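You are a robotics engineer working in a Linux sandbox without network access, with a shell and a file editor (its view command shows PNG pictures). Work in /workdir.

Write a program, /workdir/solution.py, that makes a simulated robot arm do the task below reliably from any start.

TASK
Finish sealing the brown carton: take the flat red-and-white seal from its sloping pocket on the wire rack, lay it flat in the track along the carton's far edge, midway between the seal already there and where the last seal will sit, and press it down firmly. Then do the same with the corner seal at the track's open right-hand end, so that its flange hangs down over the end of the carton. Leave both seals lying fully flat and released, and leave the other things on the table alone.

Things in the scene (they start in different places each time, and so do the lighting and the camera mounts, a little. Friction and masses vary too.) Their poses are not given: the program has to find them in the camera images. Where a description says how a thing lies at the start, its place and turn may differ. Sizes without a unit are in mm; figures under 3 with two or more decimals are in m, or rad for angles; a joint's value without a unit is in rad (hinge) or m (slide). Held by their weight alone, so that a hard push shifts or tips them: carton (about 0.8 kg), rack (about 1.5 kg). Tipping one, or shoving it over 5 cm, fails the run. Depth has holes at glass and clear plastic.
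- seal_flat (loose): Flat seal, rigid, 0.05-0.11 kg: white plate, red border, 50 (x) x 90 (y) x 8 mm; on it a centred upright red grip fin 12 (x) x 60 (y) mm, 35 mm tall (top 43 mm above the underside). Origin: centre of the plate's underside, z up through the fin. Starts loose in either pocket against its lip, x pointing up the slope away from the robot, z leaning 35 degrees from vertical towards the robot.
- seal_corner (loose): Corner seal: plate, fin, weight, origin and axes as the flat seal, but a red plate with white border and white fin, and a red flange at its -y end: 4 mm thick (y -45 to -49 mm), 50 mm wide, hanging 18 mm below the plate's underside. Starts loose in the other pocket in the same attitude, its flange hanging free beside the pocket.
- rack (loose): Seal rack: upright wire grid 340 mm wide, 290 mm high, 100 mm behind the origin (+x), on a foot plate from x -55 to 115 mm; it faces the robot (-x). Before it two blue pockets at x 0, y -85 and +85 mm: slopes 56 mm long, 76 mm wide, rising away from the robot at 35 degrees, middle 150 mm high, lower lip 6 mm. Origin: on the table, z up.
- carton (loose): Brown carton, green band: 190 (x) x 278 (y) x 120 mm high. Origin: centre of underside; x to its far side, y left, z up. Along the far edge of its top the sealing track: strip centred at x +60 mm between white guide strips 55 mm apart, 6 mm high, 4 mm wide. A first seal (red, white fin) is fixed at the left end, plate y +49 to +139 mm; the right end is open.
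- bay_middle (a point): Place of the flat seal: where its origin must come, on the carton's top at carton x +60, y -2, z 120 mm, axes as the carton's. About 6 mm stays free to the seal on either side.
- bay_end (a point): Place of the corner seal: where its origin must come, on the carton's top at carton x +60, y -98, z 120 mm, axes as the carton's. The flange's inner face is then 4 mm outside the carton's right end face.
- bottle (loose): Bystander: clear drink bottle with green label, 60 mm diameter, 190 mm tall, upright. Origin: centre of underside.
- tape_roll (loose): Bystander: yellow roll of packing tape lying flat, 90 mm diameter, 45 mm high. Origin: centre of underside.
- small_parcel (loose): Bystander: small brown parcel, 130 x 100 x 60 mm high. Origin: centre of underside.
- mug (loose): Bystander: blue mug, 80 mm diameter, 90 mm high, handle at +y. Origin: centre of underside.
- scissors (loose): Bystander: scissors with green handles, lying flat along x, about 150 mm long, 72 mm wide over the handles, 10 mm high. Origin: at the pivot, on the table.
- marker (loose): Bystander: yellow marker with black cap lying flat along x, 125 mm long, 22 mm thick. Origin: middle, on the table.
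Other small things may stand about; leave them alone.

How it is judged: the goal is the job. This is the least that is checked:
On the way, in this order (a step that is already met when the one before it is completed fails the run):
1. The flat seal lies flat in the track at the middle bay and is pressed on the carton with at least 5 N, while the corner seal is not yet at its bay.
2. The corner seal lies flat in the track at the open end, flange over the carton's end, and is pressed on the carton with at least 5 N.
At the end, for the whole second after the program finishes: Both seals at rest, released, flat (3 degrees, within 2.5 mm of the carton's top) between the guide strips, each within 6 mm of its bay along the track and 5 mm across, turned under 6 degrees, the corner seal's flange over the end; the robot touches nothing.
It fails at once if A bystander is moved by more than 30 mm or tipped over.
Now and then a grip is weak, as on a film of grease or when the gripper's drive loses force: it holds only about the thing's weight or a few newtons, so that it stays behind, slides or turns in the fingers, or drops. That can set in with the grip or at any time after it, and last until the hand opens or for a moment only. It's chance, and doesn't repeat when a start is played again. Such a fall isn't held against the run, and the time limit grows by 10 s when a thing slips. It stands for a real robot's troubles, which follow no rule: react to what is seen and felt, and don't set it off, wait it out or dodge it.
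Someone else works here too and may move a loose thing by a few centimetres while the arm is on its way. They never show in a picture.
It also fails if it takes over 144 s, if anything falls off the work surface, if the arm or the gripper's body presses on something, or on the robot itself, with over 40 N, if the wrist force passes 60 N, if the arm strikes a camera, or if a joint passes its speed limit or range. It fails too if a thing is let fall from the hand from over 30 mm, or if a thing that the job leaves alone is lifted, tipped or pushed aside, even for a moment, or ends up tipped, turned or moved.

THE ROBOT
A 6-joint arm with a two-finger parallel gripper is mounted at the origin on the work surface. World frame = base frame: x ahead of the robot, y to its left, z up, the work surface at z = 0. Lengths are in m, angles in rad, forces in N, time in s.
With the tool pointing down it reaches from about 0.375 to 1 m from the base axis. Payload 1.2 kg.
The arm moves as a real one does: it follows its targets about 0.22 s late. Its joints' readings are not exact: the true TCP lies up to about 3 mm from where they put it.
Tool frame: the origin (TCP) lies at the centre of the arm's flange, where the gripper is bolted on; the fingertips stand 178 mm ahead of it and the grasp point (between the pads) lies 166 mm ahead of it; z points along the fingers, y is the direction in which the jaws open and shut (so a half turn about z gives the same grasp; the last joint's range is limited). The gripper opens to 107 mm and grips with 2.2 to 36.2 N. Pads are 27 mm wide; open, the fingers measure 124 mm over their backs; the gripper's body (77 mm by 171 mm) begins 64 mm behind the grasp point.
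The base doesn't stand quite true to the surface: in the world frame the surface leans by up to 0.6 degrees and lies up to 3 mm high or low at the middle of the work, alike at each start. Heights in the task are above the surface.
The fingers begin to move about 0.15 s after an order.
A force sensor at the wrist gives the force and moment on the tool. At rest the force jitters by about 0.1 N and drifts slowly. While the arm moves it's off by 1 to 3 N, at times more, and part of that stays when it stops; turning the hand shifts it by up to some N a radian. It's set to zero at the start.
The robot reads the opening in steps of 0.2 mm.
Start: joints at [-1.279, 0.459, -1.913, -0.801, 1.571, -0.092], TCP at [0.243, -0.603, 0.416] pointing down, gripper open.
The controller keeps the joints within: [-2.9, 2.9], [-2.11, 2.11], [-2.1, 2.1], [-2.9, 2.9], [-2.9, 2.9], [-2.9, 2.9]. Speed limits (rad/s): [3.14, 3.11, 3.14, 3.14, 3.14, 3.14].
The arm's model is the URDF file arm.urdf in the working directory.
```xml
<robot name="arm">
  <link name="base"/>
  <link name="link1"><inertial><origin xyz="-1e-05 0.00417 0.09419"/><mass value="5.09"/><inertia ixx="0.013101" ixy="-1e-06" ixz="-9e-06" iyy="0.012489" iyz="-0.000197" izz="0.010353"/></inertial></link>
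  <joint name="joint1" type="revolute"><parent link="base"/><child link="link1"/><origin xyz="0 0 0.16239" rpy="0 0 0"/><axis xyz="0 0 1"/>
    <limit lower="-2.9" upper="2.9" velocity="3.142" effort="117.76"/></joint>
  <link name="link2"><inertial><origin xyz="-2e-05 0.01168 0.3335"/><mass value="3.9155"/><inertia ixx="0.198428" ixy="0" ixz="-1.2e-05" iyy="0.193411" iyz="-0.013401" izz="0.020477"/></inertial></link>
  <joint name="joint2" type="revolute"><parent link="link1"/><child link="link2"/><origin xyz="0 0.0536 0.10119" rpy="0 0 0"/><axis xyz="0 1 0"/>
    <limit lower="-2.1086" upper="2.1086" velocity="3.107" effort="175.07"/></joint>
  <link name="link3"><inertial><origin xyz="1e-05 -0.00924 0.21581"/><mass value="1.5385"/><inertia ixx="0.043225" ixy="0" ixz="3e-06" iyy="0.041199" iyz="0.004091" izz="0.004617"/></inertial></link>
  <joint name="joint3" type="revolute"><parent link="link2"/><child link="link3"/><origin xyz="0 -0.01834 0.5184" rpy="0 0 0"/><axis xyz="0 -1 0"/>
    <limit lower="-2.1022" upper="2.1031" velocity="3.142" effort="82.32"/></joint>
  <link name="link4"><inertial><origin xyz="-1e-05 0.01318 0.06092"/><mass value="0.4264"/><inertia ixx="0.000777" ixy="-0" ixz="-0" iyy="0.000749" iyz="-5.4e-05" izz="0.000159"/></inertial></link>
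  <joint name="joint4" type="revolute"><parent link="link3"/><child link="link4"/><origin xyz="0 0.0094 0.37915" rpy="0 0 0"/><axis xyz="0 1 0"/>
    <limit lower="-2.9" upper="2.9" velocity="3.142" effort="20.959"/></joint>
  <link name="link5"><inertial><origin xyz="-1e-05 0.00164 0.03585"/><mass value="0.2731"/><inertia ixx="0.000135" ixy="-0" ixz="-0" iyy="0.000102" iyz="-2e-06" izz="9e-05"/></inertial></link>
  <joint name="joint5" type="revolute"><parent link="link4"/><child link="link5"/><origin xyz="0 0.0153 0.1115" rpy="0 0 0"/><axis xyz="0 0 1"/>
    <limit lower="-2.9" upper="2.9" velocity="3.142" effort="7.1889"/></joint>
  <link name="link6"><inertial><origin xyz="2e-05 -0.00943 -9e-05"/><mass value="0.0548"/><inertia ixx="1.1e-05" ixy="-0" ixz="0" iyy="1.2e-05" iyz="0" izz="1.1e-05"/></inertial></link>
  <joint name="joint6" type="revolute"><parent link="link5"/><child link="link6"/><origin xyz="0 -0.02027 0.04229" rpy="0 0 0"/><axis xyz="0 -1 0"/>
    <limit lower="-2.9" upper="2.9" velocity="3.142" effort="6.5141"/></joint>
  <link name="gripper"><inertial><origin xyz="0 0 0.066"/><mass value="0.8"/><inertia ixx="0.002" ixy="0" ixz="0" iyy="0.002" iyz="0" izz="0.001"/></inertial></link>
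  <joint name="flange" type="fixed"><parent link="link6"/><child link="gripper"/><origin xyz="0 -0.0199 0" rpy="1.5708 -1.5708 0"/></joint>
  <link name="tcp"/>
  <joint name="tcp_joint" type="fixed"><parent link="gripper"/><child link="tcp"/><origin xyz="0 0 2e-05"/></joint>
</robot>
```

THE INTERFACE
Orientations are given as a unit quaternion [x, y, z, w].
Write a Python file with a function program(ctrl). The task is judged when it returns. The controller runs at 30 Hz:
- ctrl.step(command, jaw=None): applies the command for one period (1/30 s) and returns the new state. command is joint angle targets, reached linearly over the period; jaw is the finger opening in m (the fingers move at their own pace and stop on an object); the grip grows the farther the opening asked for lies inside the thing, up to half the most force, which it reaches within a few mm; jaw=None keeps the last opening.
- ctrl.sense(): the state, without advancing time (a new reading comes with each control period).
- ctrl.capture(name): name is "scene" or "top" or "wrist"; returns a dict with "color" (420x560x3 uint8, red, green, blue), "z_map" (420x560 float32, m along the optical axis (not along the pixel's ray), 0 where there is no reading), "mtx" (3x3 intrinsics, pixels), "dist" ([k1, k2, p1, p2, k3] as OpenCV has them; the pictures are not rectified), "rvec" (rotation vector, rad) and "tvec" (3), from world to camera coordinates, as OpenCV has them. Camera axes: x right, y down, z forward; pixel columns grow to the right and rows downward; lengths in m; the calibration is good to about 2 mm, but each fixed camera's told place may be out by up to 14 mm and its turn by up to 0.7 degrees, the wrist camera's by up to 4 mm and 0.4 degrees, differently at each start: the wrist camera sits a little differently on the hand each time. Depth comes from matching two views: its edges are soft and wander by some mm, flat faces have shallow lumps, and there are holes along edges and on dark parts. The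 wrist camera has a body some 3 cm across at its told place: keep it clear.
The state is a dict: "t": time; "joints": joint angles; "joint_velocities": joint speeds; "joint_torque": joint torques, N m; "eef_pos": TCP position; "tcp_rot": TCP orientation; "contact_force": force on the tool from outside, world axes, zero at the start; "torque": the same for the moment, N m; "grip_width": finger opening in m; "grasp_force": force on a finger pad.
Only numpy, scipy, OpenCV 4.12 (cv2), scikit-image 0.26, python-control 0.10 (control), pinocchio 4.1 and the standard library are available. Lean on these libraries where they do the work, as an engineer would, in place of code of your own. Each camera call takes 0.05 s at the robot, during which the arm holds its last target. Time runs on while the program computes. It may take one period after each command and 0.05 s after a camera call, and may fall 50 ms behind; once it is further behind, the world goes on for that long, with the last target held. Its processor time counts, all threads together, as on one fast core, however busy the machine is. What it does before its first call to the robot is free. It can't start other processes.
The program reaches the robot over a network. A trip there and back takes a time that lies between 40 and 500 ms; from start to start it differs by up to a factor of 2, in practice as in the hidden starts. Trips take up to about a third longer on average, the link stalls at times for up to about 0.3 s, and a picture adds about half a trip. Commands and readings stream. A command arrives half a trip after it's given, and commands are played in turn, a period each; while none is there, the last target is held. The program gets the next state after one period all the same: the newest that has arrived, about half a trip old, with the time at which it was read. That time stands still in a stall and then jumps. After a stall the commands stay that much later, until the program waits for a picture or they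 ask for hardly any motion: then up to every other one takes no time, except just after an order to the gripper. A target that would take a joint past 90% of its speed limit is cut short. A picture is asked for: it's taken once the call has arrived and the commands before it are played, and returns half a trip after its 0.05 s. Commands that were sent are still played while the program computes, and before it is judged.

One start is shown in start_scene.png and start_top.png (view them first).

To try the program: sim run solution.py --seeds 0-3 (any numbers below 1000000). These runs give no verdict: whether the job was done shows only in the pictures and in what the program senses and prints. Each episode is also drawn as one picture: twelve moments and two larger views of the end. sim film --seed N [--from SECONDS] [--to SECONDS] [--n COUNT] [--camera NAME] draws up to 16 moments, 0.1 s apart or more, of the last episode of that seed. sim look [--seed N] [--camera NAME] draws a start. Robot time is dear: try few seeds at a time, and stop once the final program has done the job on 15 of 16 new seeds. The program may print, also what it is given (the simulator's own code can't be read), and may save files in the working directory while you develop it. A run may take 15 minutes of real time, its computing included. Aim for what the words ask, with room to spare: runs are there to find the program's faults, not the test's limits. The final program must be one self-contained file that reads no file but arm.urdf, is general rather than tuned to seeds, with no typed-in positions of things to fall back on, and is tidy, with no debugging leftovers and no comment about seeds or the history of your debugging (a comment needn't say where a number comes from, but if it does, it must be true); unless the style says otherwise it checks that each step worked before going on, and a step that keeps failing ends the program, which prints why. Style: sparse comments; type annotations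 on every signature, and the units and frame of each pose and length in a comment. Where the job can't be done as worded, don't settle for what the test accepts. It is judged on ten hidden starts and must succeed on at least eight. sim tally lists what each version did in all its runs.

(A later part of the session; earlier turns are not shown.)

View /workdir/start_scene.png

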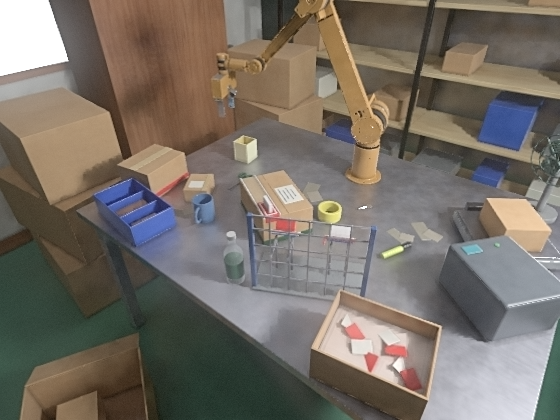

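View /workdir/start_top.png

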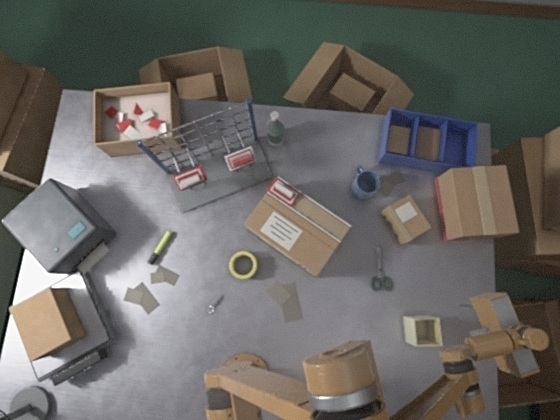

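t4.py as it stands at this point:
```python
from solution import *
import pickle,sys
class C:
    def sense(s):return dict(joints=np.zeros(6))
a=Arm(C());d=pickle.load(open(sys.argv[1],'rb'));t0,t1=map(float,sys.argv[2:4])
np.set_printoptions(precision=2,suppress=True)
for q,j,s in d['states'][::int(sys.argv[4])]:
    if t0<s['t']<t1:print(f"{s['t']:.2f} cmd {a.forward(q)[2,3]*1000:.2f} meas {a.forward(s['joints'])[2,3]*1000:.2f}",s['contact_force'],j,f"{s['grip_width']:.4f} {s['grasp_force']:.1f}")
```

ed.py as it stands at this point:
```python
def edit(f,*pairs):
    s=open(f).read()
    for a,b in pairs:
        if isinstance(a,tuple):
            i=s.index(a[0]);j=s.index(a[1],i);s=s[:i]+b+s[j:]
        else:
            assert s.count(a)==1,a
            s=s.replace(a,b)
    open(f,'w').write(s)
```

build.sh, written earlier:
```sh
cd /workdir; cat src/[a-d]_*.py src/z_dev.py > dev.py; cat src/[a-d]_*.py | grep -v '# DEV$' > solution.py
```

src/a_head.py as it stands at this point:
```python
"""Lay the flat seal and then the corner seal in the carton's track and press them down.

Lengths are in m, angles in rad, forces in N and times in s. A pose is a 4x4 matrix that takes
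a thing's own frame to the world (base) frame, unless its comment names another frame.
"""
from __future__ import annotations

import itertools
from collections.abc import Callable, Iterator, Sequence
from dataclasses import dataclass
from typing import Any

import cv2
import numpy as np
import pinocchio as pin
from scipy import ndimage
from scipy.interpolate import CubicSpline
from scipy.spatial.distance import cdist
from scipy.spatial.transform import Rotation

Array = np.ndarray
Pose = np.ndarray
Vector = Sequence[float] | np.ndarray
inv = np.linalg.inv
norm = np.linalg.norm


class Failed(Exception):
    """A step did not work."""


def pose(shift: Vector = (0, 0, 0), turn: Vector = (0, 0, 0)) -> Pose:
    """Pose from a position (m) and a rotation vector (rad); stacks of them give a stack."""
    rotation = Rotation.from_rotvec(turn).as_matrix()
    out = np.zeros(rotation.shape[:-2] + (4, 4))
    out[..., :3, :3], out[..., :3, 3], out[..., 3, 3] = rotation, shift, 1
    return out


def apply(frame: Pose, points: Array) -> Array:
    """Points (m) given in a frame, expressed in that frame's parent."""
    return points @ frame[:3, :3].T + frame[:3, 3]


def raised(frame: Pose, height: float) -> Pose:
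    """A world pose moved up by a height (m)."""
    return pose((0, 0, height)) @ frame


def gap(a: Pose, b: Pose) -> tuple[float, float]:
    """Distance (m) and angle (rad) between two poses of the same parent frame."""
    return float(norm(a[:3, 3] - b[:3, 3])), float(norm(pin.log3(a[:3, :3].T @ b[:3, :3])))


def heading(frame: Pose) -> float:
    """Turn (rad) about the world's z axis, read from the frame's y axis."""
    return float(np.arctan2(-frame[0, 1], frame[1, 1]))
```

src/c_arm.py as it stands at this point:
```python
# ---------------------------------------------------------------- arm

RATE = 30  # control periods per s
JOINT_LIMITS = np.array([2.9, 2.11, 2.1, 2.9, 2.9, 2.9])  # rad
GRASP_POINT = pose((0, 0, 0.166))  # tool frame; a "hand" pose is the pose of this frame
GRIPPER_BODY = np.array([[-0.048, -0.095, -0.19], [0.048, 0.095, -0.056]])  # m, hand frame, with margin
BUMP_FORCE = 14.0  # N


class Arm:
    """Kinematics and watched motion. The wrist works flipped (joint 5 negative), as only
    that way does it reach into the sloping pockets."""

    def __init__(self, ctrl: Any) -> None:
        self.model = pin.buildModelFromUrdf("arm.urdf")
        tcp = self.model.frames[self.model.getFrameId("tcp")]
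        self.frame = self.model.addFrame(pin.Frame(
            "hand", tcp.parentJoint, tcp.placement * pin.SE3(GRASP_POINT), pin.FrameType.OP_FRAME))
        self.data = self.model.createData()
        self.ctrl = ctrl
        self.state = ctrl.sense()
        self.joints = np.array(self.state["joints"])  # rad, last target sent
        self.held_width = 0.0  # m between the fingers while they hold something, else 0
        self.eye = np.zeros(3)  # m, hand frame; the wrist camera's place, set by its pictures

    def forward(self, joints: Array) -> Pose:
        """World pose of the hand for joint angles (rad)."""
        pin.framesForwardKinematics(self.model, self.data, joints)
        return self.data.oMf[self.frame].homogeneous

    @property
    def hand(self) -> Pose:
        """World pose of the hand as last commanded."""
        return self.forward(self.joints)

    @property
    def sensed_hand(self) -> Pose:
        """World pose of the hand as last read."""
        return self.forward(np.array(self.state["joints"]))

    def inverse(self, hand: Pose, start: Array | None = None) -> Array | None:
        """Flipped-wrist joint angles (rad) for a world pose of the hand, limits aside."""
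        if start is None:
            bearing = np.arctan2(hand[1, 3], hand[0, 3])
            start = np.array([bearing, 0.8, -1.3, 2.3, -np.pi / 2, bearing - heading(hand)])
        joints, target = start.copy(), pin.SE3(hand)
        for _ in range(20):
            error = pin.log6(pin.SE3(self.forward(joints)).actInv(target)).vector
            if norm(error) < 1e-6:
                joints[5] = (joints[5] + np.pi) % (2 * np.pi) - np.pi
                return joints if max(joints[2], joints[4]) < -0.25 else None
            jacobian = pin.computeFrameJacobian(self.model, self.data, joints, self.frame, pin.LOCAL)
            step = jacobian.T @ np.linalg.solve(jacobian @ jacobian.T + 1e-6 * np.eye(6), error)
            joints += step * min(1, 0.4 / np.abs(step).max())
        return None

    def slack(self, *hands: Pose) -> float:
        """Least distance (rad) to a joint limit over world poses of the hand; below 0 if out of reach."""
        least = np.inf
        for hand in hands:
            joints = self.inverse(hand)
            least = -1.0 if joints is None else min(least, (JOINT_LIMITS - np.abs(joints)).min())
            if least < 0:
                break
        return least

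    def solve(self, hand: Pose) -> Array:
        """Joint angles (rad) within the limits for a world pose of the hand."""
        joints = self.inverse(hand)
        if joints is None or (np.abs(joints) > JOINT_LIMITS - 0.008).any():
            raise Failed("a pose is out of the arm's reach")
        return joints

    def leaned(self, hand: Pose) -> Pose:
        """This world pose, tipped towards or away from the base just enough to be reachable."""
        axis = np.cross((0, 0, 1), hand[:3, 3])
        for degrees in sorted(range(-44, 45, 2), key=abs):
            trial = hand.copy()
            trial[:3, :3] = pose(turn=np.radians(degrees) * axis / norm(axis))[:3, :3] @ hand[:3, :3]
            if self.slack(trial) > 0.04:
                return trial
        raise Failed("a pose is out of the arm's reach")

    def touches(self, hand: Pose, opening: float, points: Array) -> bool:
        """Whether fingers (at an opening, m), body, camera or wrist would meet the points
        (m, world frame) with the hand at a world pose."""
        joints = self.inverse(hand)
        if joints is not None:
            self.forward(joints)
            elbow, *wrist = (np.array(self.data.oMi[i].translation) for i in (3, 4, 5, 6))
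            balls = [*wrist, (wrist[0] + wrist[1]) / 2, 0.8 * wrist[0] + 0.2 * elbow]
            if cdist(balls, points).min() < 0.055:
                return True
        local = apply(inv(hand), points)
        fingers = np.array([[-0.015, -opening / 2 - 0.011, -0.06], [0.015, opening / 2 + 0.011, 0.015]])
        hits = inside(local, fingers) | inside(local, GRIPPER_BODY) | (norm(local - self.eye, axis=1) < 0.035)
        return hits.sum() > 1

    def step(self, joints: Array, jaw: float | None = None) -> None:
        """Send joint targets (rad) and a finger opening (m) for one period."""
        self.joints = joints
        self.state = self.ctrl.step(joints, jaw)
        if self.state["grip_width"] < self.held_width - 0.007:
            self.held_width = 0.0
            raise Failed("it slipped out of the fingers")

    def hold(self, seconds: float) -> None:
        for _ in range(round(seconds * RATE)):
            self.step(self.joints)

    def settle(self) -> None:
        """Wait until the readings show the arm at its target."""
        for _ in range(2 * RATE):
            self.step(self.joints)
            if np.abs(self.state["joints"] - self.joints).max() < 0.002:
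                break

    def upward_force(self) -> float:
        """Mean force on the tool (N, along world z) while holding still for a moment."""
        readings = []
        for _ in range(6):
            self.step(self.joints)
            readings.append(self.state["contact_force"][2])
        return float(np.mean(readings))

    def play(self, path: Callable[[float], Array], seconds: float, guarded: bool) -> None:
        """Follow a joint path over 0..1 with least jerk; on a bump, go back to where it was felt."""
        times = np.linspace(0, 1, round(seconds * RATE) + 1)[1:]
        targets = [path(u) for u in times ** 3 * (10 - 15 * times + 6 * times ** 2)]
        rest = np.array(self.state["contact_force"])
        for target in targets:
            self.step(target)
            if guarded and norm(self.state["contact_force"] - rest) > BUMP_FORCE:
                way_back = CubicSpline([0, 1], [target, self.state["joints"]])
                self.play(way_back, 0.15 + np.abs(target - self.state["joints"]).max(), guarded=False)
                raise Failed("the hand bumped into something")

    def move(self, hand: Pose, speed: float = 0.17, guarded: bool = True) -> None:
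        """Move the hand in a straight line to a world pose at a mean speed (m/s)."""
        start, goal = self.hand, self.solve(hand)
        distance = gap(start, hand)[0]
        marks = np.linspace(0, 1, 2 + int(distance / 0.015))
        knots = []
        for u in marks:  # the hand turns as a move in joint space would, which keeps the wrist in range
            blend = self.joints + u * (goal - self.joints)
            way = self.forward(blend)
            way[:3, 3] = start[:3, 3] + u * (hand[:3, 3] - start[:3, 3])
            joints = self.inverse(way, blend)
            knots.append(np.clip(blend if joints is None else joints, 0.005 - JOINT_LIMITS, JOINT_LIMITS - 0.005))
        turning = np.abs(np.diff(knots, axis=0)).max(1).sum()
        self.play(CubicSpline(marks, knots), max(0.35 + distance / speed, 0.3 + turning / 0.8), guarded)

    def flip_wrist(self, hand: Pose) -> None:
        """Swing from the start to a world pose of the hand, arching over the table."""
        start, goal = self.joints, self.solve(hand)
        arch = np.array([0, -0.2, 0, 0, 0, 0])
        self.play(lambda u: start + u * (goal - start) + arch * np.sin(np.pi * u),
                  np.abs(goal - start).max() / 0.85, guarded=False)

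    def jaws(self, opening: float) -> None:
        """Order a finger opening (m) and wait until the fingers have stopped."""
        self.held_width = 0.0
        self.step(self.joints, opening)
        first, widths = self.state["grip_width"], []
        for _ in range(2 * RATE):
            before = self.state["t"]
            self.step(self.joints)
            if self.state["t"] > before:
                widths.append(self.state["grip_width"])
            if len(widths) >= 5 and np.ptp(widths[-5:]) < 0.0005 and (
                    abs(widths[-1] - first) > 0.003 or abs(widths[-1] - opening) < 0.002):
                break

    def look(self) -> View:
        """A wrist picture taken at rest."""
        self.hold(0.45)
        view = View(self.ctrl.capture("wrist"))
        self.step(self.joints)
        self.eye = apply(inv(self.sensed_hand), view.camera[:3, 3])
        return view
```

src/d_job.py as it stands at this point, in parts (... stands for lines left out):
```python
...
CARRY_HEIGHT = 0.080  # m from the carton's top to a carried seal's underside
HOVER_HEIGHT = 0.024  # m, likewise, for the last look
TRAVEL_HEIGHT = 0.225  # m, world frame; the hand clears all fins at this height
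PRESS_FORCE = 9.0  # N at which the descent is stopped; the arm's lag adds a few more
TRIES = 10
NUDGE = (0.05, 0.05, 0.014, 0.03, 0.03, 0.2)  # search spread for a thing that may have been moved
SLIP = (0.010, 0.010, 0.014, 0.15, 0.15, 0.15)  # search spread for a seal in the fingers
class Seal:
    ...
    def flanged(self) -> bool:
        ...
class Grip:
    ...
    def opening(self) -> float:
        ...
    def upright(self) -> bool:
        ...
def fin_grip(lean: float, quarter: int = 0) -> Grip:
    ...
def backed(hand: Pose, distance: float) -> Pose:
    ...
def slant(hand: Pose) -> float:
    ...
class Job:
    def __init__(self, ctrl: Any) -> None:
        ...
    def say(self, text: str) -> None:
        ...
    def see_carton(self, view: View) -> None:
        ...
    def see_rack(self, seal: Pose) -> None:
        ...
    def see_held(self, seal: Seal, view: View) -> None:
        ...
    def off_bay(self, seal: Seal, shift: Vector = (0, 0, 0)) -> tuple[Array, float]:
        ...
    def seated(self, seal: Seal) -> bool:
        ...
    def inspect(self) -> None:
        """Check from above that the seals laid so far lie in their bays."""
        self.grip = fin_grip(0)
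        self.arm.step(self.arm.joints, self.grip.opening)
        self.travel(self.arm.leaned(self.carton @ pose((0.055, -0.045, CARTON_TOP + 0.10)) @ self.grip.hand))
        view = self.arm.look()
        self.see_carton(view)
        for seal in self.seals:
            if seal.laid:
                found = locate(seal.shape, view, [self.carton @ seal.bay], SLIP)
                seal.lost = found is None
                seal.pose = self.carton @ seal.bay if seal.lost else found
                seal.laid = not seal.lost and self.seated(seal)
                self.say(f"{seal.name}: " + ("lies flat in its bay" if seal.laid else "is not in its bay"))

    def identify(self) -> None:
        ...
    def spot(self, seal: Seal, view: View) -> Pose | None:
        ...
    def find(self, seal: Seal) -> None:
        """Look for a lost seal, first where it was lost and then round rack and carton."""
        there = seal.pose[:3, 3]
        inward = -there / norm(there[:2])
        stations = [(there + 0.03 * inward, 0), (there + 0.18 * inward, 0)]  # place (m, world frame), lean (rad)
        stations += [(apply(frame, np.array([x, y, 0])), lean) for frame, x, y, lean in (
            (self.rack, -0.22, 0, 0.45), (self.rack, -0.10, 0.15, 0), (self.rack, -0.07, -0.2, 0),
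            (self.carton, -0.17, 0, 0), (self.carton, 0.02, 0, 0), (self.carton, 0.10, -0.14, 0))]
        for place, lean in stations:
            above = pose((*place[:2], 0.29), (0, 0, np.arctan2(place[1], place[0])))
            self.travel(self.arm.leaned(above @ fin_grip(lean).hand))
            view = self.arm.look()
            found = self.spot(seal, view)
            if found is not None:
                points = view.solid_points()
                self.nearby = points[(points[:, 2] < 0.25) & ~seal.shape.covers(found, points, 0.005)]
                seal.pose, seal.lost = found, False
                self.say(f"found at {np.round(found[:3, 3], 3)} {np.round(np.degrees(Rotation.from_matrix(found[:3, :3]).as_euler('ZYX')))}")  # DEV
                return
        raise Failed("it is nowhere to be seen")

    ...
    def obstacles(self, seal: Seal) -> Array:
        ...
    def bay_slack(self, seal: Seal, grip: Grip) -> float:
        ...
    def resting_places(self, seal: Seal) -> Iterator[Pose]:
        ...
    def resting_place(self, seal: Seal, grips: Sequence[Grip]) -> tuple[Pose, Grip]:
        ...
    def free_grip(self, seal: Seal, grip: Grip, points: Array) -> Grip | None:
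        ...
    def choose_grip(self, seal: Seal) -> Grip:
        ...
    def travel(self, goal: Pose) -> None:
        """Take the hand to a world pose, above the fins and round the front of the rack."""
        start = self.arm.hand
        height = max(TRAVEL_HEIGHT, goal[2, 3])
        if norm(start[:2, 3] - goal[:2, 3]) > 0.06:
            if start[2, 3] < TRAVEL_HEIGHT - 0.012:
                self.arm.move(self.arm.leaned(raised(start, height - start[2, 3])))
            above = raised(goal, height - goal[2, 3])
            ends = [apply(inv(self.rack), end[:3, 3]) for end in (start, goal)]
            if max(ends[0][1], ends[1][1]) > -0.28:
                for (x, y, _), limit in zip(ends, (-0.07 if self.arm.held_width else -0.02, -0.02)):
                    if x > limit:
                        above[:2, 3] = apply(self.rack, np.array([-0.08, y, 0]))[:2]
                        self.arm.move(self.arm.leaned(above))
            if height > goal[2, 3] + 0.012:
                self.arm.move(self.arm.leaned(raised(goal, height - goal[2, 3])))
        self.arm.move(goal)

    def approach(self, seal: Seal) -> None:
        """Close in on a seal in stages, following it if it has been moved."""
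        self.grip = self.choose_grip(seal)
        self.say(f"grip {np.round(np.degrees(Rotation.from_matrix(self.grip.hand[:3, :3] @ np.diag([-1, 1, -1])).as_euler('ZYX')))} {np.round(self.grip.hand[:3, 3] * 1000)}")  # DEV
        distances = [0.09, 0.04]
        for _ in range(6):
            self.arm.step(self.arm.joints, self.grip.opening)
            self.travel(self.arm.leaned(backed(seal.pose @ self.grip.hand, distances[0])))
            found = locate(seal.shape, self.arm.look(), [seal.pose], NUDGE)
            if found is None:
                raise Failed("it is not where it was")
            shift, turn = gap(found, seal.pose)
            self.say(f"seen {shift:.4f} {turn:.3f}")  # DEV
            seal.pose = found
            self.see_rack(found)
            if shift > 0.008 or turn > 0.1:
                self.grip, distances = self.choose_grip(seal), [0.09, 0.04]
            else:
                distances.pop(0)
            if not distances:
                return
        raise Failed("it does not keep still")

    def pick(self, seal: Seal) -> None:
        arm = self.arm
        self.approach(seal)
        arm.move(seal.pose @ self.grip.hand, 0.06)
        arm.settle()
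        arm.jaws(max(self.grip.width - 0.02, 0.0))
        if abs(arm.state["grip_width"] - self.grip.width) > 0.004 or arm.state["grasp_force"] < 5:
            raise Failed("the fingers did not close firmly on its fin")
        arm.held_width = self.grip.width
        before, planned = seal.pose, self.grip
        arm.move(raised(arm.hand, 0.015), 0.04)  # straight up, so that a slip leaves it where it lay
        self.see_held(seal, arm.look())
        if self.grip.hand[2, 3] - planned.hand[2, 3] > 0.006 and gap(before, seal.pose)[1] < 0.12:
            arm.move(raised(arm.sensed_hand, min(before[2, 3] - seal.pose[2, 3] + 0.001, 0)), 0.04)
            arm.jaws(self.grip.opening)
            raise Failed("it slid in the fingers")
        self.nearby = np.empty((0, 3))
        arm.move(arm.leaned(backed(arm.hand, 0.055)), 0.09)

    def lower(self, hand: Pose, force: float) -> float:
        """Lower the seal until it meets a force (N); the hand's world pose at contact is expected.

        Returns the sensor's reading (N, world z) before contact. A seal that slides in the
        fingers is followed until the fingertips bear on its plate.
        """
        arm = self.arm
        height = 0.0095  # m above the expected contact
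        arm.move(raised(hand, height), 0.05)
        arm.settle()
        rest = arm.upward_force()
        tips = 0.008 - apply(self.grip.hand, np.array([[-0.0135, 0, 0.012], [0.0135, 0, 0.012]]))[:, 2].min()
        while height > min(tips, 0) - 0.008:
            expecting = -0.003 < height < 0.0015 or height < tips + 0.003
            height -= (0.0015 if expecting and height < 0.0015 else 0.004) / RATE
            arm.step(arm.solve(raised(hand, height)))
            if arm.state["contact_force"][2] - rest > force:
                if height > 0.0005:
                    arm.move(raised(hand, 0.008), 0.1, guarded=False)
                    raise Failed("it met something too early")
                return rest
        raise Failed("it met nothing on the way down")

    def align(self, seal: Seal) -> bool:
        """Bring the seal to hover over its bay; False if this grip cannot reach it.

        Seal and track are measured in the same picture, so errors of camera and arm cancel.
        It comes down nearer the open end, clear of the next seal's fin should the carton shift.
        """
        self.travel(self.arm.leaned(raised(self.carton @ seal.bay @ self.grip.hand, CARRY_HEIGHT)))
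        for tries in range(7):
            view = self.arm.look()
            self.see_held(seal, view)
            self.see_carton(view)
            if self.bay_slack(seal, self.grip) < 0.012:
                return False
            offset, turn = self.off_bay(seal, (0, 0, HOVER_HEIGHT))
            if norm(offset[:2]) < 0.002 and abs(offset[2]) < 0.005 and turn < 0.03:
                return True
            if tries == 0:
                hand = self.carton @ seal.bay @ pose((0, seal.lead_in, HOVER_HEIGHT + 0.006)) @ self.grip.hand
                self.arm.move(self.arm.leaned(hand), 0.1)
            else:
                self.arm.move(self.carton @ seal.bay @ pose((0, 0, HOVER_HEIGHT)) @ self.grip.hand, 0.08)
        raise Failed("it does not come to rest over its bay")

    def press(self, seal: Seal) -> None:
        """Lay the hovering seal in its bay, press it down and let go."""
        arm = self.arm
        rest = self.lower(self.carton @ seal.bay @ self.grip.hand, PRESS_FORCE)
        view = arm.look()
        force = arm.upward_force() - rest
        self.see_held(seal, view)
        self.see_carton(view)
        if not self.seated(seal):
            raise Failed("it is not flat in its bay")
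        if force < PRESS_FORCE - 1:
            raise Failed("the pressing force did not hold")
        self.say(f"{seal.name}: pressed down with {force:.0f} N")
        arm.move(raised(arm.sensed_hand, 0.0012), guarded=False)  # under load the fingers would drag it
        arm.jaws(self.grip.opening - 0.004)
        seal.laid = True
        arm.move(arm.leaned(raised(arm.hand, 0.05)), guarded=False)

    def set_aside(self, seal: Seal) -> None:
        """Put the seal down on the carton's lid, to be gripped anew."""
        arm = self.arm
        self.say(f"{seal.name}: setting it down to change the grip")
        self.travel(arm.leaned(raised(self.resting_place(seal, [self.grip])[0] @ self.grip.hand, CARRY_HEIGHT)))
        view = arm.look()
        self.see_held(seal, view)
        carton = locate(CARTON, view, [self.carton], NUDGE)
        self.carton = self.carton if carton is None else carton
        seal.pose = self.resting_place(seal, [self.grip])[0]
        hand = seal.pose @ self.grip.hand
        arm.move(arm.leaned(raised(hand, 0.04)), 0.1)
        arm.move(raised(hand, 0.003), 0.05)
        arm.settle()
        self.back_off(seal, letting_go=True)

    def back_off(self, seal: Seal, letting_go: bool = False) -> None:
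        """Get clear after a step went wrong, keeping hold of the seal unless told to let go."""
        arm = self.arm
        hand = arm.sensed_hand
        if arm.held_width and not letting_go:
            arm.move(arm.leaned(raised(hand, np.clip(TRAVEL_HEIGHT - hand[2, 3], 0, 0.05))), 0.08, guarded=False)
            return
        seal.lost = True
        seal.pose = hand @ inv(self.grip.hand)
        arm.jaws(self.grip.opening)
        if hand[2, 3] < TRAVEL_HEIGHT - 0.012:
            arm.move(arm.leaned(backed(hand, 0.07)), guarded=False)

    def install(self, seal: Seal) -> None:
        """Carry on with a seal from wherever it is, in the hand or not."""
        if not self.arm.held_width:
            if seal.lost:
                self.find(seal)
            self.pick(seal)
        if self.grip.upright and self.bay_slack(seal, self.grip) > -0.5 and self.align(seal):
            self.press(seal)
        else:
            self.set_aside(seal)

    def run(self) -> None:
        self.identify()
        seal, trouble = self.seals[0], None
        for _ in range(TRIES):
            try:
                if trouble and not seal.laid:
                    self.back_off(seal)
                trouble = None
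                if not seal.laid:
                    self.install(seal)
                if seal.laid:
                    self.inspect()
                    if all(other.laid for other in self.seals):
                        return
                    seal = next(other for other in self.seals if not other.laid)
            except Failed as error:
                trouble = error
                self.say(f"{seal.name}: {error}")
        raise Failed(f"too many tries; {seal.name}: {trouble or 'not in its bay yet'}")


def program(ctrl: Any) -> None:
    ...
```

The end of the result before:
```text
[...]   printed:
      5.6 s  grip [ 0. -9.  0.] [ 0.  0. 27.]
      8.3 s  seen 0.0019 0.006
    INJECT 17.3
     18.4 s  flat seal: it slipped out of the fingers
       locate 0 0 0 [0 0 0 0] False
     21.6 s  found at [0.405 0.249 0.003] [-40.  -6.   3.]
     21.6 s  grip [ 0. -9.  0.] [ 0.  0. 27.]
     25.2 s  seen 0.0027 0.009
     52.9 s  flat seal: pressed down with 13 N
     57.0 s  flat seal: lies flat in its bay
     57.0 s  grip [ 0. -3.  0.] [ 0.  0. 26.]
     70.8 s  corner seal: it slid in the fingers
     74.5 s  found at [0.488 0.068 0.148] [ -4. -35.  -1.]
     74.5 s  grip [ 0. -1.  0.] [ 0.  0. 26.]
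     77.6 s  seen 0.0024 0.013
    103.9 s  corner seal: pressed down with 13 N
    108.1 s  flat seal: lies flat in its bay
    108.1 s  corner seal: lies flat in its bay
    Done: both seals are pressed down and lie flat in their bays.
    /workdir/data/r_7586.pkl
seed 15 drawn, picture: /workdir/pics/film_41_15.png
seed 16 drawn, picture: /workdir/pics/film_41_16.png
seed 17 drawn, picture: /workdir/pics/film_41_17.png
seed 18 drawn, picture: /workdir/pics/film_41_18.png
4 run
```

```bash
cd /workdir; grep -B12 "is not in its bay" o.txt; grep -B3 "it slid" o.txt; sim film --seed 16 --from 55.5 --to 58.5 --n 16 --camera wrist; python3 t4.py data/r_13582.pkl 53.8 58 4
```

```text
       locate 240 2 126 [40 35 31 40] True
     43.0 s  in hand [ 0.2 -0.4 -0.3] [ 0.1 -0.2 -0.1] 17.2
       locate 251 8 11 [157 144 157 157] True
     43.0 s  off [ 0.4 -0.5 -0.2] [ 0.1 -0.2 -0.1]
       locate 238 1 124 [39 33 39 39] True
     55.7 s  in hand [-0.2  0.4  7.2] [0.  0.2 0.1] 17.2
       locate 198 4 9 [121 115 117 121] True
     55.7 s  off [ 0.1  0.6 -0.3] [-0.1  0.3  0.1]
     55.7 s  flat seal: pressed down with 13 N
       locate 338 18 18 [181 168 181 181] True
       locate 268 12 122 [43 43 59 59] True
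     60.1 s  off [ 0.   5.9 -0.2] [ 0.2  0.1 -0.1]
     60.1 s  flat seal: is not in its bay
--
       locate 230 4 124 [36 32 31 36] True
     67.3 s  in hand [-0.1 -0.4 -0.3] [-0.1 -0.  -0. ] 11.0
       locate 245 5 10 [149 149 149 149] True
     67.3 s  off [ 0.4 -0.4 -0.3] [-0.1 -0.  -0.1]
       locate 229 1 122 [34 30 33 33] True
     80.6 s  in hand [-0.1  0.2  8.1] [-0.1 -0.  -0.1] 19.9
       locate 191 3 7 [114 111  97 114] True
     80.6 s  off [ 0.3  0.5 -0.1] [-0.1  0.1 -0.1]
     80.6 s  flat seal: pressed down with 13 N
       locate 312 10 18 [177 163 177 177] True
       locate 266 4 126 [36 59 36 59] True
     85.0 s  off [-1.2 -6.6 -0. ] [-0.1  0.1  1.7]
     85.0 s  flat seal: is not in its bay
     10.5 s  seen 0.0004 0.003
       locate 235 1 129 [17  1  2 52] True
     15.3 s  in hand [ -8.6  -0.6 -12. ] [ 0.2 -0.3  0. ] 4.0
     16.8 s  flat seal: it slid in the fingers
--
     64.6 s  seen 0.0002 0.003
       locate 241 5 80 [53 20 31 53] True
     69.4 s  in hand [ -8.6   0.8 -12.4] [ 0.1 -0.  -0. ] 1.9
     70.8 s  corner seal: it slid in the fingers
picture: /workdir/pics/part_4_16.png
53.84 cmd 132.61 meas 134.93 [-1.59 -0.56  7.69] None 0.0599 17.3
53.98 cmd 132.41 meas 134.92 [-1.6  -0.71  8.48] None 0.0599 17.3
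54.17 cmd 132.31 meas 134.89 [-1.82 -0.57  9.55] None 0.0599 17.3
54.31 cmd 132.31 meas 134.89 [-1.9  -0.58 10.37] None 0.0599 17.3
54.44 cmd 132.31 meas 134.87 [-1.82 -0.77 11.04] None 0.0599 17.2
54.56 cmd 132.31 meas 134.87 [-1.73 -0.64 11.63] None 0.0599 17.3
55.56 cmd 132.31 meas 134.84 [-1.86 -0.79 12.9 ] None 0.0599 17.2
55.76 cmd 132.34 meas 134.85 [-2.22 -0.78 12.93] None 0.0599 17.2
55.86 cmd 133.86 meas 134.85 [-1.96 -0.7  13.07] None 0.0599 17.2
56.06 cmd 135.88 meas 134.85 [-2.04 -0.74 12.95] None 0.0599 17.2
56.19 cmd 136.05 meas 134.85 [-1.97 -0.87 12.78] None 0.0599 17.2
56.29 cmd 136.05 meas 134.84 [-1.71 -0.76 12.96] None 0.0599 17.2
56.45 cmd 136.05 meas 134.84 [-2.22 -0.85 12.85] None 0.0599 17.2
56.58 cmd 136.05 meas 134.86 [-1.9  -0.79 12.98] None 0.0599 17.2
56.72 cmd 136.05 meas 134.86 [-0.79 -1.03  9.56] None 0.0599 16.8
56.85 cmd 136.05 meas 134.95 [-2.1  -2.25  6.3 ] None 0.0622 2.9
56.98 cmd 136.05 meas 135.05 [-2.73 -2.47  5.33] None 0.0762 2.5
57.07 cmd 136.05 meas 135.07 [-3.04 -2.56  5.44] None 0.0777 2.5
57.17 cmd 136.05 meas 135.06 [-2.92 -2.78  5.09] None 0.0779 2.4
57.28 cmd 139.36 meas 135.05 [-2.43 -2.62  3.78] None 0.0780 1.6
57.41 cmd 153.77 meas 135.05 [-1.31 -0.65  1.5 ] None 0.0780 0.7
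57.66 cmd 172.82 meas 135.34 [-0.73  0.73  0.23] None 0.0780 0.0
57.72 cmd 184.51 meas 135.51 [-0.64  0.71  0.43] None 0.0780 0.0
57.84 cmd 186.05 meas 135.75 [-0.69  0.54  0.32] 0.08199999999999999 0.0780 0.0
```

```bash
cd /workdir; python3 - <<'E'
from ed import edit
edit('src/a_head.py',
('''    """A step did not work."""
''','''    """A step did not work."""


class Lost(Failed):
    """A step did not work, and the seal has to be looked for."""
'''))
edit('src/c_arm.py',('raise Failed("it slipped out','raise Lost("it slipped out'))
edit('src/d_job.py',
(("        arm.move(raised(arm.sensed_hand, 0.0012)","    def set_aside"),'''        self.release(rest)
        seal.laid = True

'''),
('''    def align(''','''    def release(self, rest: float) -> None:
        """Let go of a pressed seal; rest is the force reading (N, world z) without load.

        Fingertips that bear on the plate would drag it as they open, so the load is taken off
        first and the fingers open wide only once they are clear.
        """
        arm = self.arm
        hand = arm.sensed_hand
        for height in np.linspace(0.0015, 0.004, 45):
            arm.step(arm.solve(raised(hand, height)))
            if arm.state["contact_force"][2] - rest < 3:
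                break
        arm.jaws(self.grip.width + 0.004)
        arm.move(raised(hand, 0.009), guarded=False)
        arm.hold(0.15)
        arm.step(arm.joints, self.grip.opening)
        arm.move(arm.leaned(raised(hand, 0.05)), 0.1, guarded=False)

    def align('''),
('''            expecting = -0.003 < height < 0.0015 or height < tips + 0.003
            height -= (0.0015 if expecting and height < 0.0015 else 0.004) / RATE
''','''            contact_due = height < 0.0015 and not tips + 0.003 < height < -0.003
            height -= (0.0015 if contact_due else 0.004) / RATE
'''),
('''        tips = 0.008 - apply(self.grip.hand, np.array([[-0.0135, 0, 0.012], [0.0135, 0, 0.012]]))[:, 2].min()
''','''        tips = PLATE[1, 2] - apply(self.grip.hand, FINGERTIP)[:, 2].min()  # m, height at which they would
'''),
('raise Failed("it is not where it was")','raise Lost("it is not where it was")'),
("goal[:2, 3]) > 0.06:","goal[:2, 3]) > 0.07:"),
('''        self.back_off(seal, letting_go=True)
''','''        arm.jaws(self.grip.opening)
        seal.lost = True
        self.back_off()
'''),
(("    def back_off(","    def install("),'''    def back_off(self) -> None:
        """Get clear of things, keeping hold of the seal if it is in the hand."""
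        arm = self.arm
        hand = arm.sensed_hand
        if arm.held_width:
            height = np.clip(TRAVEL_HEIGHT - hand[2, 3], 0, 0.05)
            arm.move(arm.leaned(raised(hand, height)), 0.08, guarded=False)
        else:
            arm.jaws(self.grip.opening)
            if hand[2, 3] < TRAVEL_HEIGHT - 0.012:
                arm.move(arm.leaned(backed(hand, 0.07)), guarded=False)

'''),
("                    self.back_off(seal)\n","                    self.back_off()\n"),
('''                trouble = error
''','''                trouble = error
                if isinstance(error, Lost):
                    seal.pose, seal.lost, seal.laid = self.arm.sensed_hand @ inv(self.grip.hand), True, False
'''),
('''        there = seal.pose[:3, 3]
        inward = -there / norm(there[:2])
        stations = [(there + 0.03 * inward, 0), (there + 0.18 * inward, 0)]  # place (m, world frame), lean (rad)
''','''        there, radius = seal.pose[:3, 3], norm(seal.pose[:2, 3])
        # Stations are a place (m, world frame) and an outward lean (rad) for the hand.
        stations = [(there * max(radius - nearer, 0.31) / radius, 0) for nearer in (0.03, 0.18)]
'''),
('''                self.say(f"{seal.name}: " + ("lies flat in its bay" if seal.laid else "is not in its bay"))
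''','''                shift, turn = gap(self.carton @ seal.bay, seal.pose)
                self.say(f"{seal.name}: lies in its bay, within {shift * 1000:.1f} mm and {np.degrees(turn):.1f} degrees"
                         if seal.laid else f"{seal.name}: is not in its bay")
'''),
('''        self.say(f"{seal.name}: pressed''','''        self.say(f"{seal.name}: pressed'''),
)
edit('src/c_arm.py',("BUMP_FORCE =","FINGERTIP = np.array([[-0.0135, 0, 0.012], [0.0135, 0, 0.012]])  # its corners; m, hand frame\nBUMP_FORCE ="))
edit('src/d_job.py',("# m, height at which they would\n","# height (m) at which they bear\n"))
E
sh build.sh; sim run dev.py --seeds 20-27 > o.txt; grep -vE "locate.*True|seen 0.00|off |drawn|grip \[|in hand \[ ?-?[01]\.[0-9]? +-?[0-2]\.[0-9]? +-?[01]\.[0-9]? ?\] \[.*\] 18" o.txt
```

```text
seed 20: ran (76.88 s, 1.08 s of it while the program computed)
  peaks (forces smoothed over 0.04 s; joint_speed as a share of its limit): {'wrist_N': 13.74, 'joint_speed': 0.5}; upsets: ['carton was moved 26 mm at 19.0 s']
  printed:
     33.2 s  flat seal: pressed down with 14 N
     38.7 s  flat seal: lies in its bay, within 0.4 mm and 0.3 degrees
     69.7 s  corner seal: pressed down with 14 N
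     75.0 s  flat seal: lies in its bay, within 0.5 mm and 0.3 degrees
     75.0 s  corner seal: lies in its bay, within 0.5 mm and 0.5 degrees
    Done: both seals are pressed down and lie flat in their bays.
    /workdir/data/r_11274.pkl
seed 21: ran (75.92 s, 1.09 s of it while the program computed)
  peaks (forces smoothed over 0.04 s; joint_speed as a share of its limit): {'wrist_N': 12.59, 'joint_speed': 0.5}
  printed:
     32.8 s  flat seal: pressed down with 13 N
     38.1 s  flat seal: lies in its bay, within 0.5 mm and 0.1 degrees
     68.9 s  corner seal: pressed down with 13 N
     74.1 s  flat seal: lies in its bay, within 0.5 mm and 0.2 degrees
     74.1 s  corner seal: lies in its bay, within 0.2 mm and 0.3 degrees
    Done: both seals are pressed down and lie flat in their bays.
    /workdir/data/r_1691.pkl
seed 22: ran (77.72 s, 1.07 s of it while the program computed)
  peaks (forces smoothed over 0.04 s; joint_speed as a share of its limit): {'wrist_N': 13.44, 'joint_speed': 0.5}
  printed:
     35.3 s  flat seal: pressed down with 14 N
     40.9 s  flat seal: lies in its bay, within 0.4 mm and 0.1 degrees
     70.1 s  corner seal: pressed down with 15 N
     75.8 s  flat seal: lies in its bay, within 0.3 mm and 0.3 degrees
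     75.8 s  corner seal: lies in its bay, within 0.2 mm and 0.3 degrees
    Done: both seals are pressed down and lie flat in their bays.
    /workdir/data/r_10649.pkl
seed 23: ran (119.86 s, 1.56 s of it while the program computed)
  peaks (forces smoothed over 0.04 s; joint_speed as a share of its limit): {'wrist_N': 13.51, 'joint_speed': 0.5}; upsets: ['carton was moved 27 mm at 23.9 s']
  printed:
     38.7 s  flat seal: pressed down with 12 N
     46.2 s  flat seal: is not in its bay
     71.1 s  flat seal: pressed down with 13 N
     76.7 s  flat seal: lies in its bay, within 0.6 mm and 0.4 degrees
    112.4 s  corner seal: pressed down with 13 N
    118.0 s  flat seal: lies in its bay, within 0.6 mm and 0.4 degrees
    118.0 s  corner seal: lies in its bay, within 0.3 mm and 0.5 degrees
    Done: both seals are pressed down and lie flat in their bays.
    /workdir/data/r_9959.pkl
seed 24: ran (79.66 s, 1.06 s of it while the program computed)
  peaks (forces smoothed over 0.04 s; joint_speed as a share of its limit): {'wrist_N': 16.7, 'joint_speed': 0.5}; upsets: ['carton was moved 35 mm at 19.7 s']
  printed:
     34.9 s  flat seal: pressed down with 16 N
     40.5 s  flat seal: lies in its bay, within 0.2 mm and 0.3 degrees
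     72.1 s  corner seal: pressed down with 17 N
     77.8 s  flat seal: lies in its bay, within 0.1 mm and 0.1 degrees
     77.8 s  corner seal: lies in its bay, within 0.7 mm and 0.2 degrees
    Done: both seals are pressed down and lie flat in their bays.
    /workdir/data/r_6392.pkl
seed 25: ran (77.63 s, 1.07 s of it while the program computed)
  peaks (forces smoothed over 0.04 s; joint_speed as a share of its limit): {'wrist_N': 15.33, 'joint_speed': 0.5}
  printed:
     33.4 s  flat seal: pressed down with 16 N
     38.7 s  flat seal: lies in its bay, within 0.4 mm and 0.1 degrees
     70.1 s  corner seal: pressed down with 17 N
     75.8 s  flat seal: lies in its bay, within 0.6 mm and 0.1 degrees
     75.8 s  corner seal: lies in its bay, within 0.4 mm and 0.3 degrees
    Done: both seals are pressed down and lie flat in their bays.
    /workdir/data/r_7690.pkl
seed 26: ran (74.91 s, 1.1 s of it while the program computed)
  peaks (forces smoothed over 0.04 s; joint_speed as a share of its limit): {'wrist_N': 12.86, 'joint_speed': 0.5}
  printed:
     33.5 s  flat seal: pressed down with 13 N
     38.4 s  flat seal: lies in its bay, within 0.2 mm and 0.2 degrees
     67.7 s  corner seal: pressed down with 13 N
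     73.2 s  flat seal: lies in its bay, within 0.2 mm and 0.1 degrees
     73.2 s  corner seal: lies in its bay, within 0.2 mm and 0.2 degrees
    Done: both seals are pressed down and lie flat in their bays.
    /workdir/data/r_7967.pkl
seed 27: ran (77.71 s, 1.07 s of it while the program computed)
  peaks (forces smoothed over 0.04 s; joint_speed as a share of its limit): {'wrist_N': 14.21, 'joint_speed': 0.5}; upsets: ['carton was moved 32 mm at 21.0 s']
  printed:
     35.2 s  flat seal: pressed down with 14 N
     40.8 s  flat seal: lies in its bay, within 0.5 mm and 0.2 degrees
     70.7 s  corner seal: pressed down with 14 N
     75.8 s  flat seal: lies in its bay, within 0.5 mm and 0.1 degrees
     75.8 s  corner seal: lies in its bay, within 0.4 mm and 0.4 degrees
    Done: both seals are pressed down and lie flat in their bays.
    /workdir/data/r_8941.pkl
8 run
```

```bash
cd /workdir; grep -A40 "^seed 23: ran" o.txt | grep -B9 -A3 "not in its"; python3 t4.py data/r_9959.pkl 37 44 5; sim film --seed 23 --from 38.5 --to 46 --n 16 --camera wrist
```

```text
     30.4 s  off [ 0.  -1.2 -0.3] [ 0.1 -0.1 -0. ]
       locate 178 3 60 [68 68 68 68] True
     38.7 s  in hand [ 0.  0. -0.] [-0.2 -0.1 -0.1] 18.1
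       locate 215 23 4 [135 129 138 135] True
     38.7 s  off [-0.1  0.8 -0.2] [-0.2 -0.  -0.1]
     38.7 s  flat seal: pressed down with 12 N
       locate 317 14 17 [171 169 180 195] True
       locate 264 6 131 [37 59 27 59] True
     46.2 s  off [-0.1 -9.7 -0.2] [-0.   0.6 -0.5]
     46.2 s  flat seal: is not in its bay
     46.2 s  grip [  0. -15.   0.] [ 0.  0. 29.]
       locate 269 2 132 [59 41 38 59] True
     48.3 s  seen 0.0009 0.011
37.02 cmd 144.74 meas 147.72 [-2.8  -2.55  7.8 ] None 0.0120 18.1
37.24 cmd 144.69 meas 147.71 [-2.79 -2.65  8.7 ] None 0.0120 18.1
37.40 cmd 144.69 meas 147.70 [-3.5  -3.17  9.64] None 0.0120 18.1
37.59 cmd 144.69 meas 147.70 [-3.17 -3.11 10.63] None 0.0120 18.1
38.62 cmd 144.69 meas 147.69 [-3.84 -3.44 11.46] None 0.0120 18.1
38.87 cmd 149.31 meas 147.68 [-3.8  -3.23 11.47] None 0.0120 18.1
39.03 cmd 149.59 meas 147.69 [-3.98 -3.33 11.56] None 0.0120 18.1
39.20 cmd 149.88 meas 147.68 [-3.72 -3.34 11.66] None 0.0120 18.1
39.38 cmd 150.16 meas 147.69 [-3.74 -3.43 11.65] None 0.0120 18.1
39.54 cmd 150.45 meas 147.73 [-1.54 -2.41  5.73] None 0.0120 18.1
39.59 cmd 150.73 meas 147.75 [-0.81 -2.28  4.64] None 0.0120 18.1
39.73 cmd 150.96 meas 147.86 [-0.08 -1.18  1.88] 0.016 0.0120 18.1
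39.96 cmd 150.96 meas 148.41 [-0.68 -0.65 -0.89] None 0.0120 18.1
40.18 cmd 150.96 meas 149.77 [ 0.02 -0.81 -1.24] None 0.0120 18.1
40.37 cmd 150.96 meas 150.21 [ 0.29 -0.33 -1.03] None 0.0120 18.1
40.48 cmd 150.96 meas 150.43 [ 0.13 -0.48 -0.99] None 0.0120 18.1
40.62 cmd 150.96 meas 150.96 [ 0.   -0.4  -0.12] None 0.0144 0.0
40.85 cmd 150.96 meas 151.21 [-0.06 -0.25 -0.06] None 0.0159 0.0
41.04 cmd 152.16 meas 151.22 [-0.05 -0.34 -0.37] None 0.0159 0.0
41.21 cmd 156.10 meas 151.20 [ 0.05 -0.3  -0.05] None 0.0159 0.0
41.38 cmd 156.70 meas 151.18 [ 0.02 -0.21  0.15] None 0.0159 0.0
41.52 cmd 156.93 meas 151.17 [ 0.09 -0.39 -0.02] None 0.0159 0.0
41.62 cmd 163.62 meas 151.17 [ 0.1  -0.2   0.25] None 0.0159 0.0
41.73 cmd 178.87 meas 151.18 [-0.01 -0.43 -0.19] None 0.0159 0.0
41.98 cmd 192.97 meas 155.25 [-0.09  0.05  0.49] None 0.0159 0.0
42.08 cmd 197.66 meas 156.23 [-0.35  0.04  0.14] None 0.0159 0.0
42.20 cmd 197.73 meas 156.53 [-0.28  0.05 -0.14] None 0.0184 0.0
42.45 cmd 198.21 meas 159.57 [-0.15  0.37 -0.08] None 0.0339 0.0
42.67 cmd 199.66 meas 172.89 [-0.61 -0.52 -1.09] None 0.0340 0.0
42.84 cmd 202.29 meas 187.17 [-0.34 -0.61  0.02] None 0.0340 0.0
43.01 cmd 206.12 meas 195.12 [-0.29 -0.4  -0.35] None 0.0340 0.0
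43.06 cmd 210.94 meas 196.01 [-0.37 -0.18 -0.05] None 0.0364 0.0
43.23 cmd 216.44 meas 197.00 [ 0.02 -0.57 -0.44] None 0.0671 0.0
43.49 cmd 222.19 meas 198.89 [ 0.15 -0.59 -0.5 ] None 0.0820 0.0
43.66 cmd 227.78 meas 201.12 [-0.12 -0.5   0.23] None 0.0820 0.0
43.82 cmd 232.76 meas 204.25 [-0.54 -0.99 -0.44] None 0.0820 0.0
43.99 cmd 236.81 meas 208.84 [-0.76 -0.12  0.56] None 0.0820 0.0
picture: /workdir/pics/part_5_23.png
```

View /workdir/pics/part_5_23.png

```bash
cd /workdir; grep -A120 "^seed 23: ran" o.txt | grep -v locate | head -50
```

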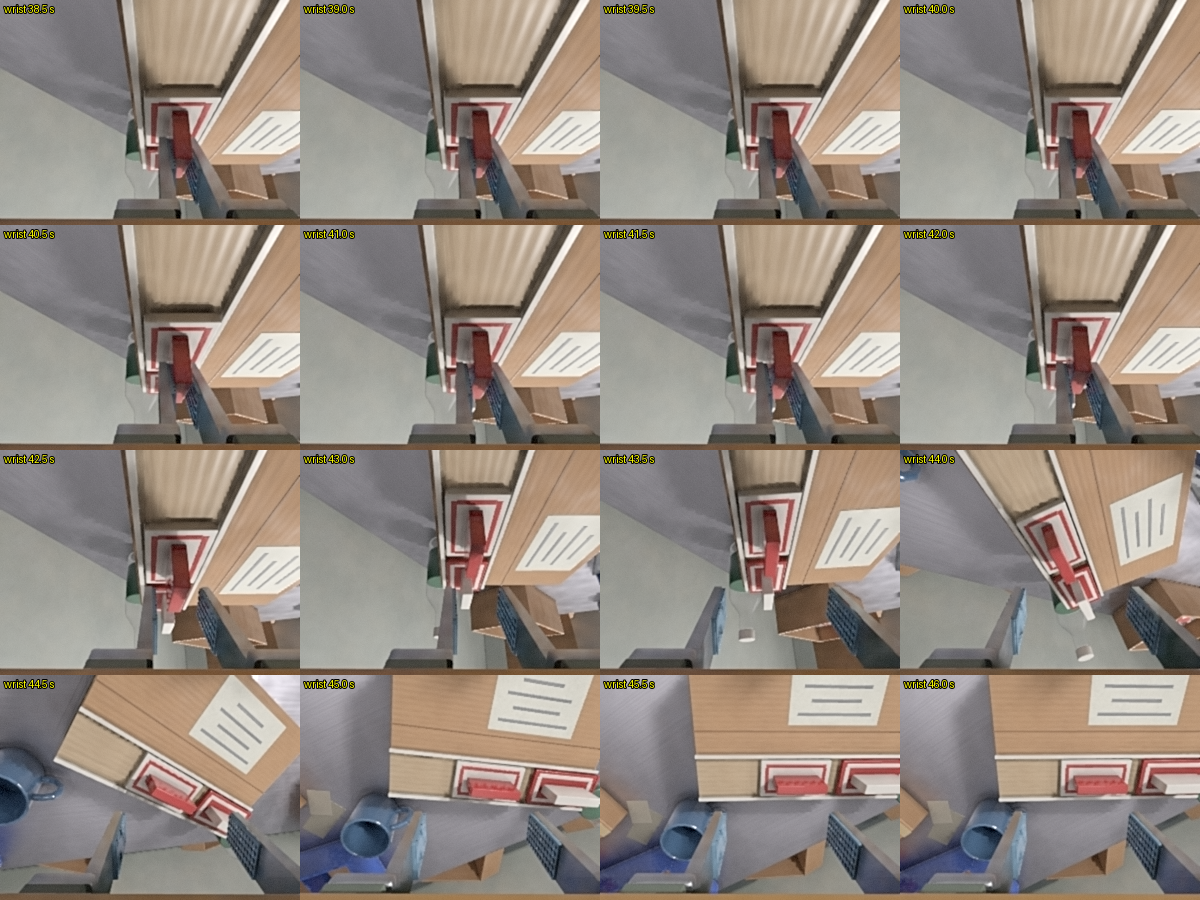

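```text
seed 23: ran (119.86 s, 1.56 s of it while the program computed)
  peaks (forces smoothed over 0.04 s; joint_speed as a share of its limit): {'wrist_N': 13.51, 'joint_speed': 0.5}; upsets: ['carton was moved 27 mm at 23.9 s']
  printed:
      5.7 s  grip [ 90. -45.   0.] [ 0.  0. 32.]
     11.1 s  seen 0.0038 0.010
     13.3 s  seen 0.0002 0.008
     18.3 s  in hand [-0.6 -0.2 -0.2] [-0.1  0.1  0.2] 18.1
     25.9 s  in hand [0.1 0.1 0.4] [ 0.1 -0.1 -0.1] 18.1
     25.9 s  off [  3.6 -22.2  58.8] [ 0.4 -0.9 -1.2]
     28.2 s  in hand [0.2 0.  0.1] [-0.1  0.   0. ] 18.1
     28.2 s  off [ -0.3 -21.8   6.1] [ 0.1 -0.2 -0. ]
     30.4 s  in hand [-0.  -0.2 -0.4] [ 0. -0. -0.] 18.1
     30.4 s  off [ 0.  -1.2 -0.3] [ 0.1 -0.1 -0. ]
     38.7 s  in hand [ 0.  0. -0.] [-0.2 -0.1 -0.1] 18.1
     38.7 s  off [-0.1  0.8 -0.2] [-0.2 -0.  -0.1]
     38.7 s  flat seal: pressed down with 12 N
     46.2 s  off [-0.1 -9.7 -0.2] [-0.   0.6 -0.5]
     46.2 s  flat seal: is not in its bay
     46.2 s  grip [  0. -15.   0.] [ 0.  0. 29.]
     48.3 s  seen 0.0009 0.011
     50.2 s  seen 0.0005 0.005
     55.3 s  in hand [-0.2  0.4 -0.1] [ 0.1 -0.2 -0.2] 18.1
     58.1 s  in hand [-0.2 -0.2 -0. ] [ 0. -0. -0.] 18.1
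     58.1 s  off [ 0.8 -1.3 56.1] [-0.   0.1 -0. ]
     60.6 s  in hand [0.3 0.4 0.8] [-0.1  0.   0.1] 18.1
     60.6 s  off [  0.6 -29.3   6.6] [-0.1  0.2  0.1]
     62.8 s  in hand [ 0.1 -0.5 -0.5] [ 0.1 -0.1  0. ] 18.1
     62.8 s  off [ 0.5 -0.6 -0.4] [ 0.1 -0.2  0.1]
     71.1 s  in hand [-0.3  0.3 -0.2] [0.1 0.5 0.1] 18.1
     71.1 s  off [-0.1  0.5 -0.1] [0.2 0.4 0.1]
     71.1 s  flat seal: pressed down with 13 N
     76.7 s  off [ 0.   0.5 -0.2] [ 0.1  0.4 -0.1]
     76.7 s  flat seal: lies in its bay, within 0.6 mm and 0.4 degrees
     76.7 s  grip [ 0. -9.  0.] [ 0.  0. 27.]
     83.6 s  seen 0.0029 0.009
     85.6 s  seen 0.0003 0.007
     90.7 s  in hand [-0.6  0.5  0. ] [0.  0.3 0.1] 18.1
     99.9 s  in hand [ 0.  -0.1  0.1] [ 0.1 -0.   0. ] 18.1
     99.9 s  off [-0.1 -0.6 55.9] [-0.   0.1 -0.2]
    102.2 s  in hand [0.  0.1 0.2] [ 0.   0.  -0.1] 18.1
    102.2 s  off [  0.5 -10.9   5.8] [ 0.2  0.3 -0.1]
    104.2 s  in hand [-0.  -0.2 -0.3] [-0.1 -0.  -0. ] 18.1
    104.2 s  off [ 0.2 -0.3 -0. ] [-0.2 -0.3  0.1]
    112.4 s  in hand [-0.2  0.1 -0. ] [0.1 0.3 0.1] 18.1
    112.4 s  off [ 0.1  0.1 -0.4] [0.2 0.3 0.1]
    112.4 s  corner seal: pressed down with 13 N
    118.0 s  off [-0.   0.5 -0.1] [0.2 0.3 0. ]
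    118.0 s  flat seal: lies in its bay, within 0.6 mm and 0.4 degrees
    118.0 s  off [ 0.2  0.  -0.3] [ 0.1 -0.   0.5]
    118.0 s  corner seal: lies in its bay, within 0.3 mm and 0.5 degrees
```

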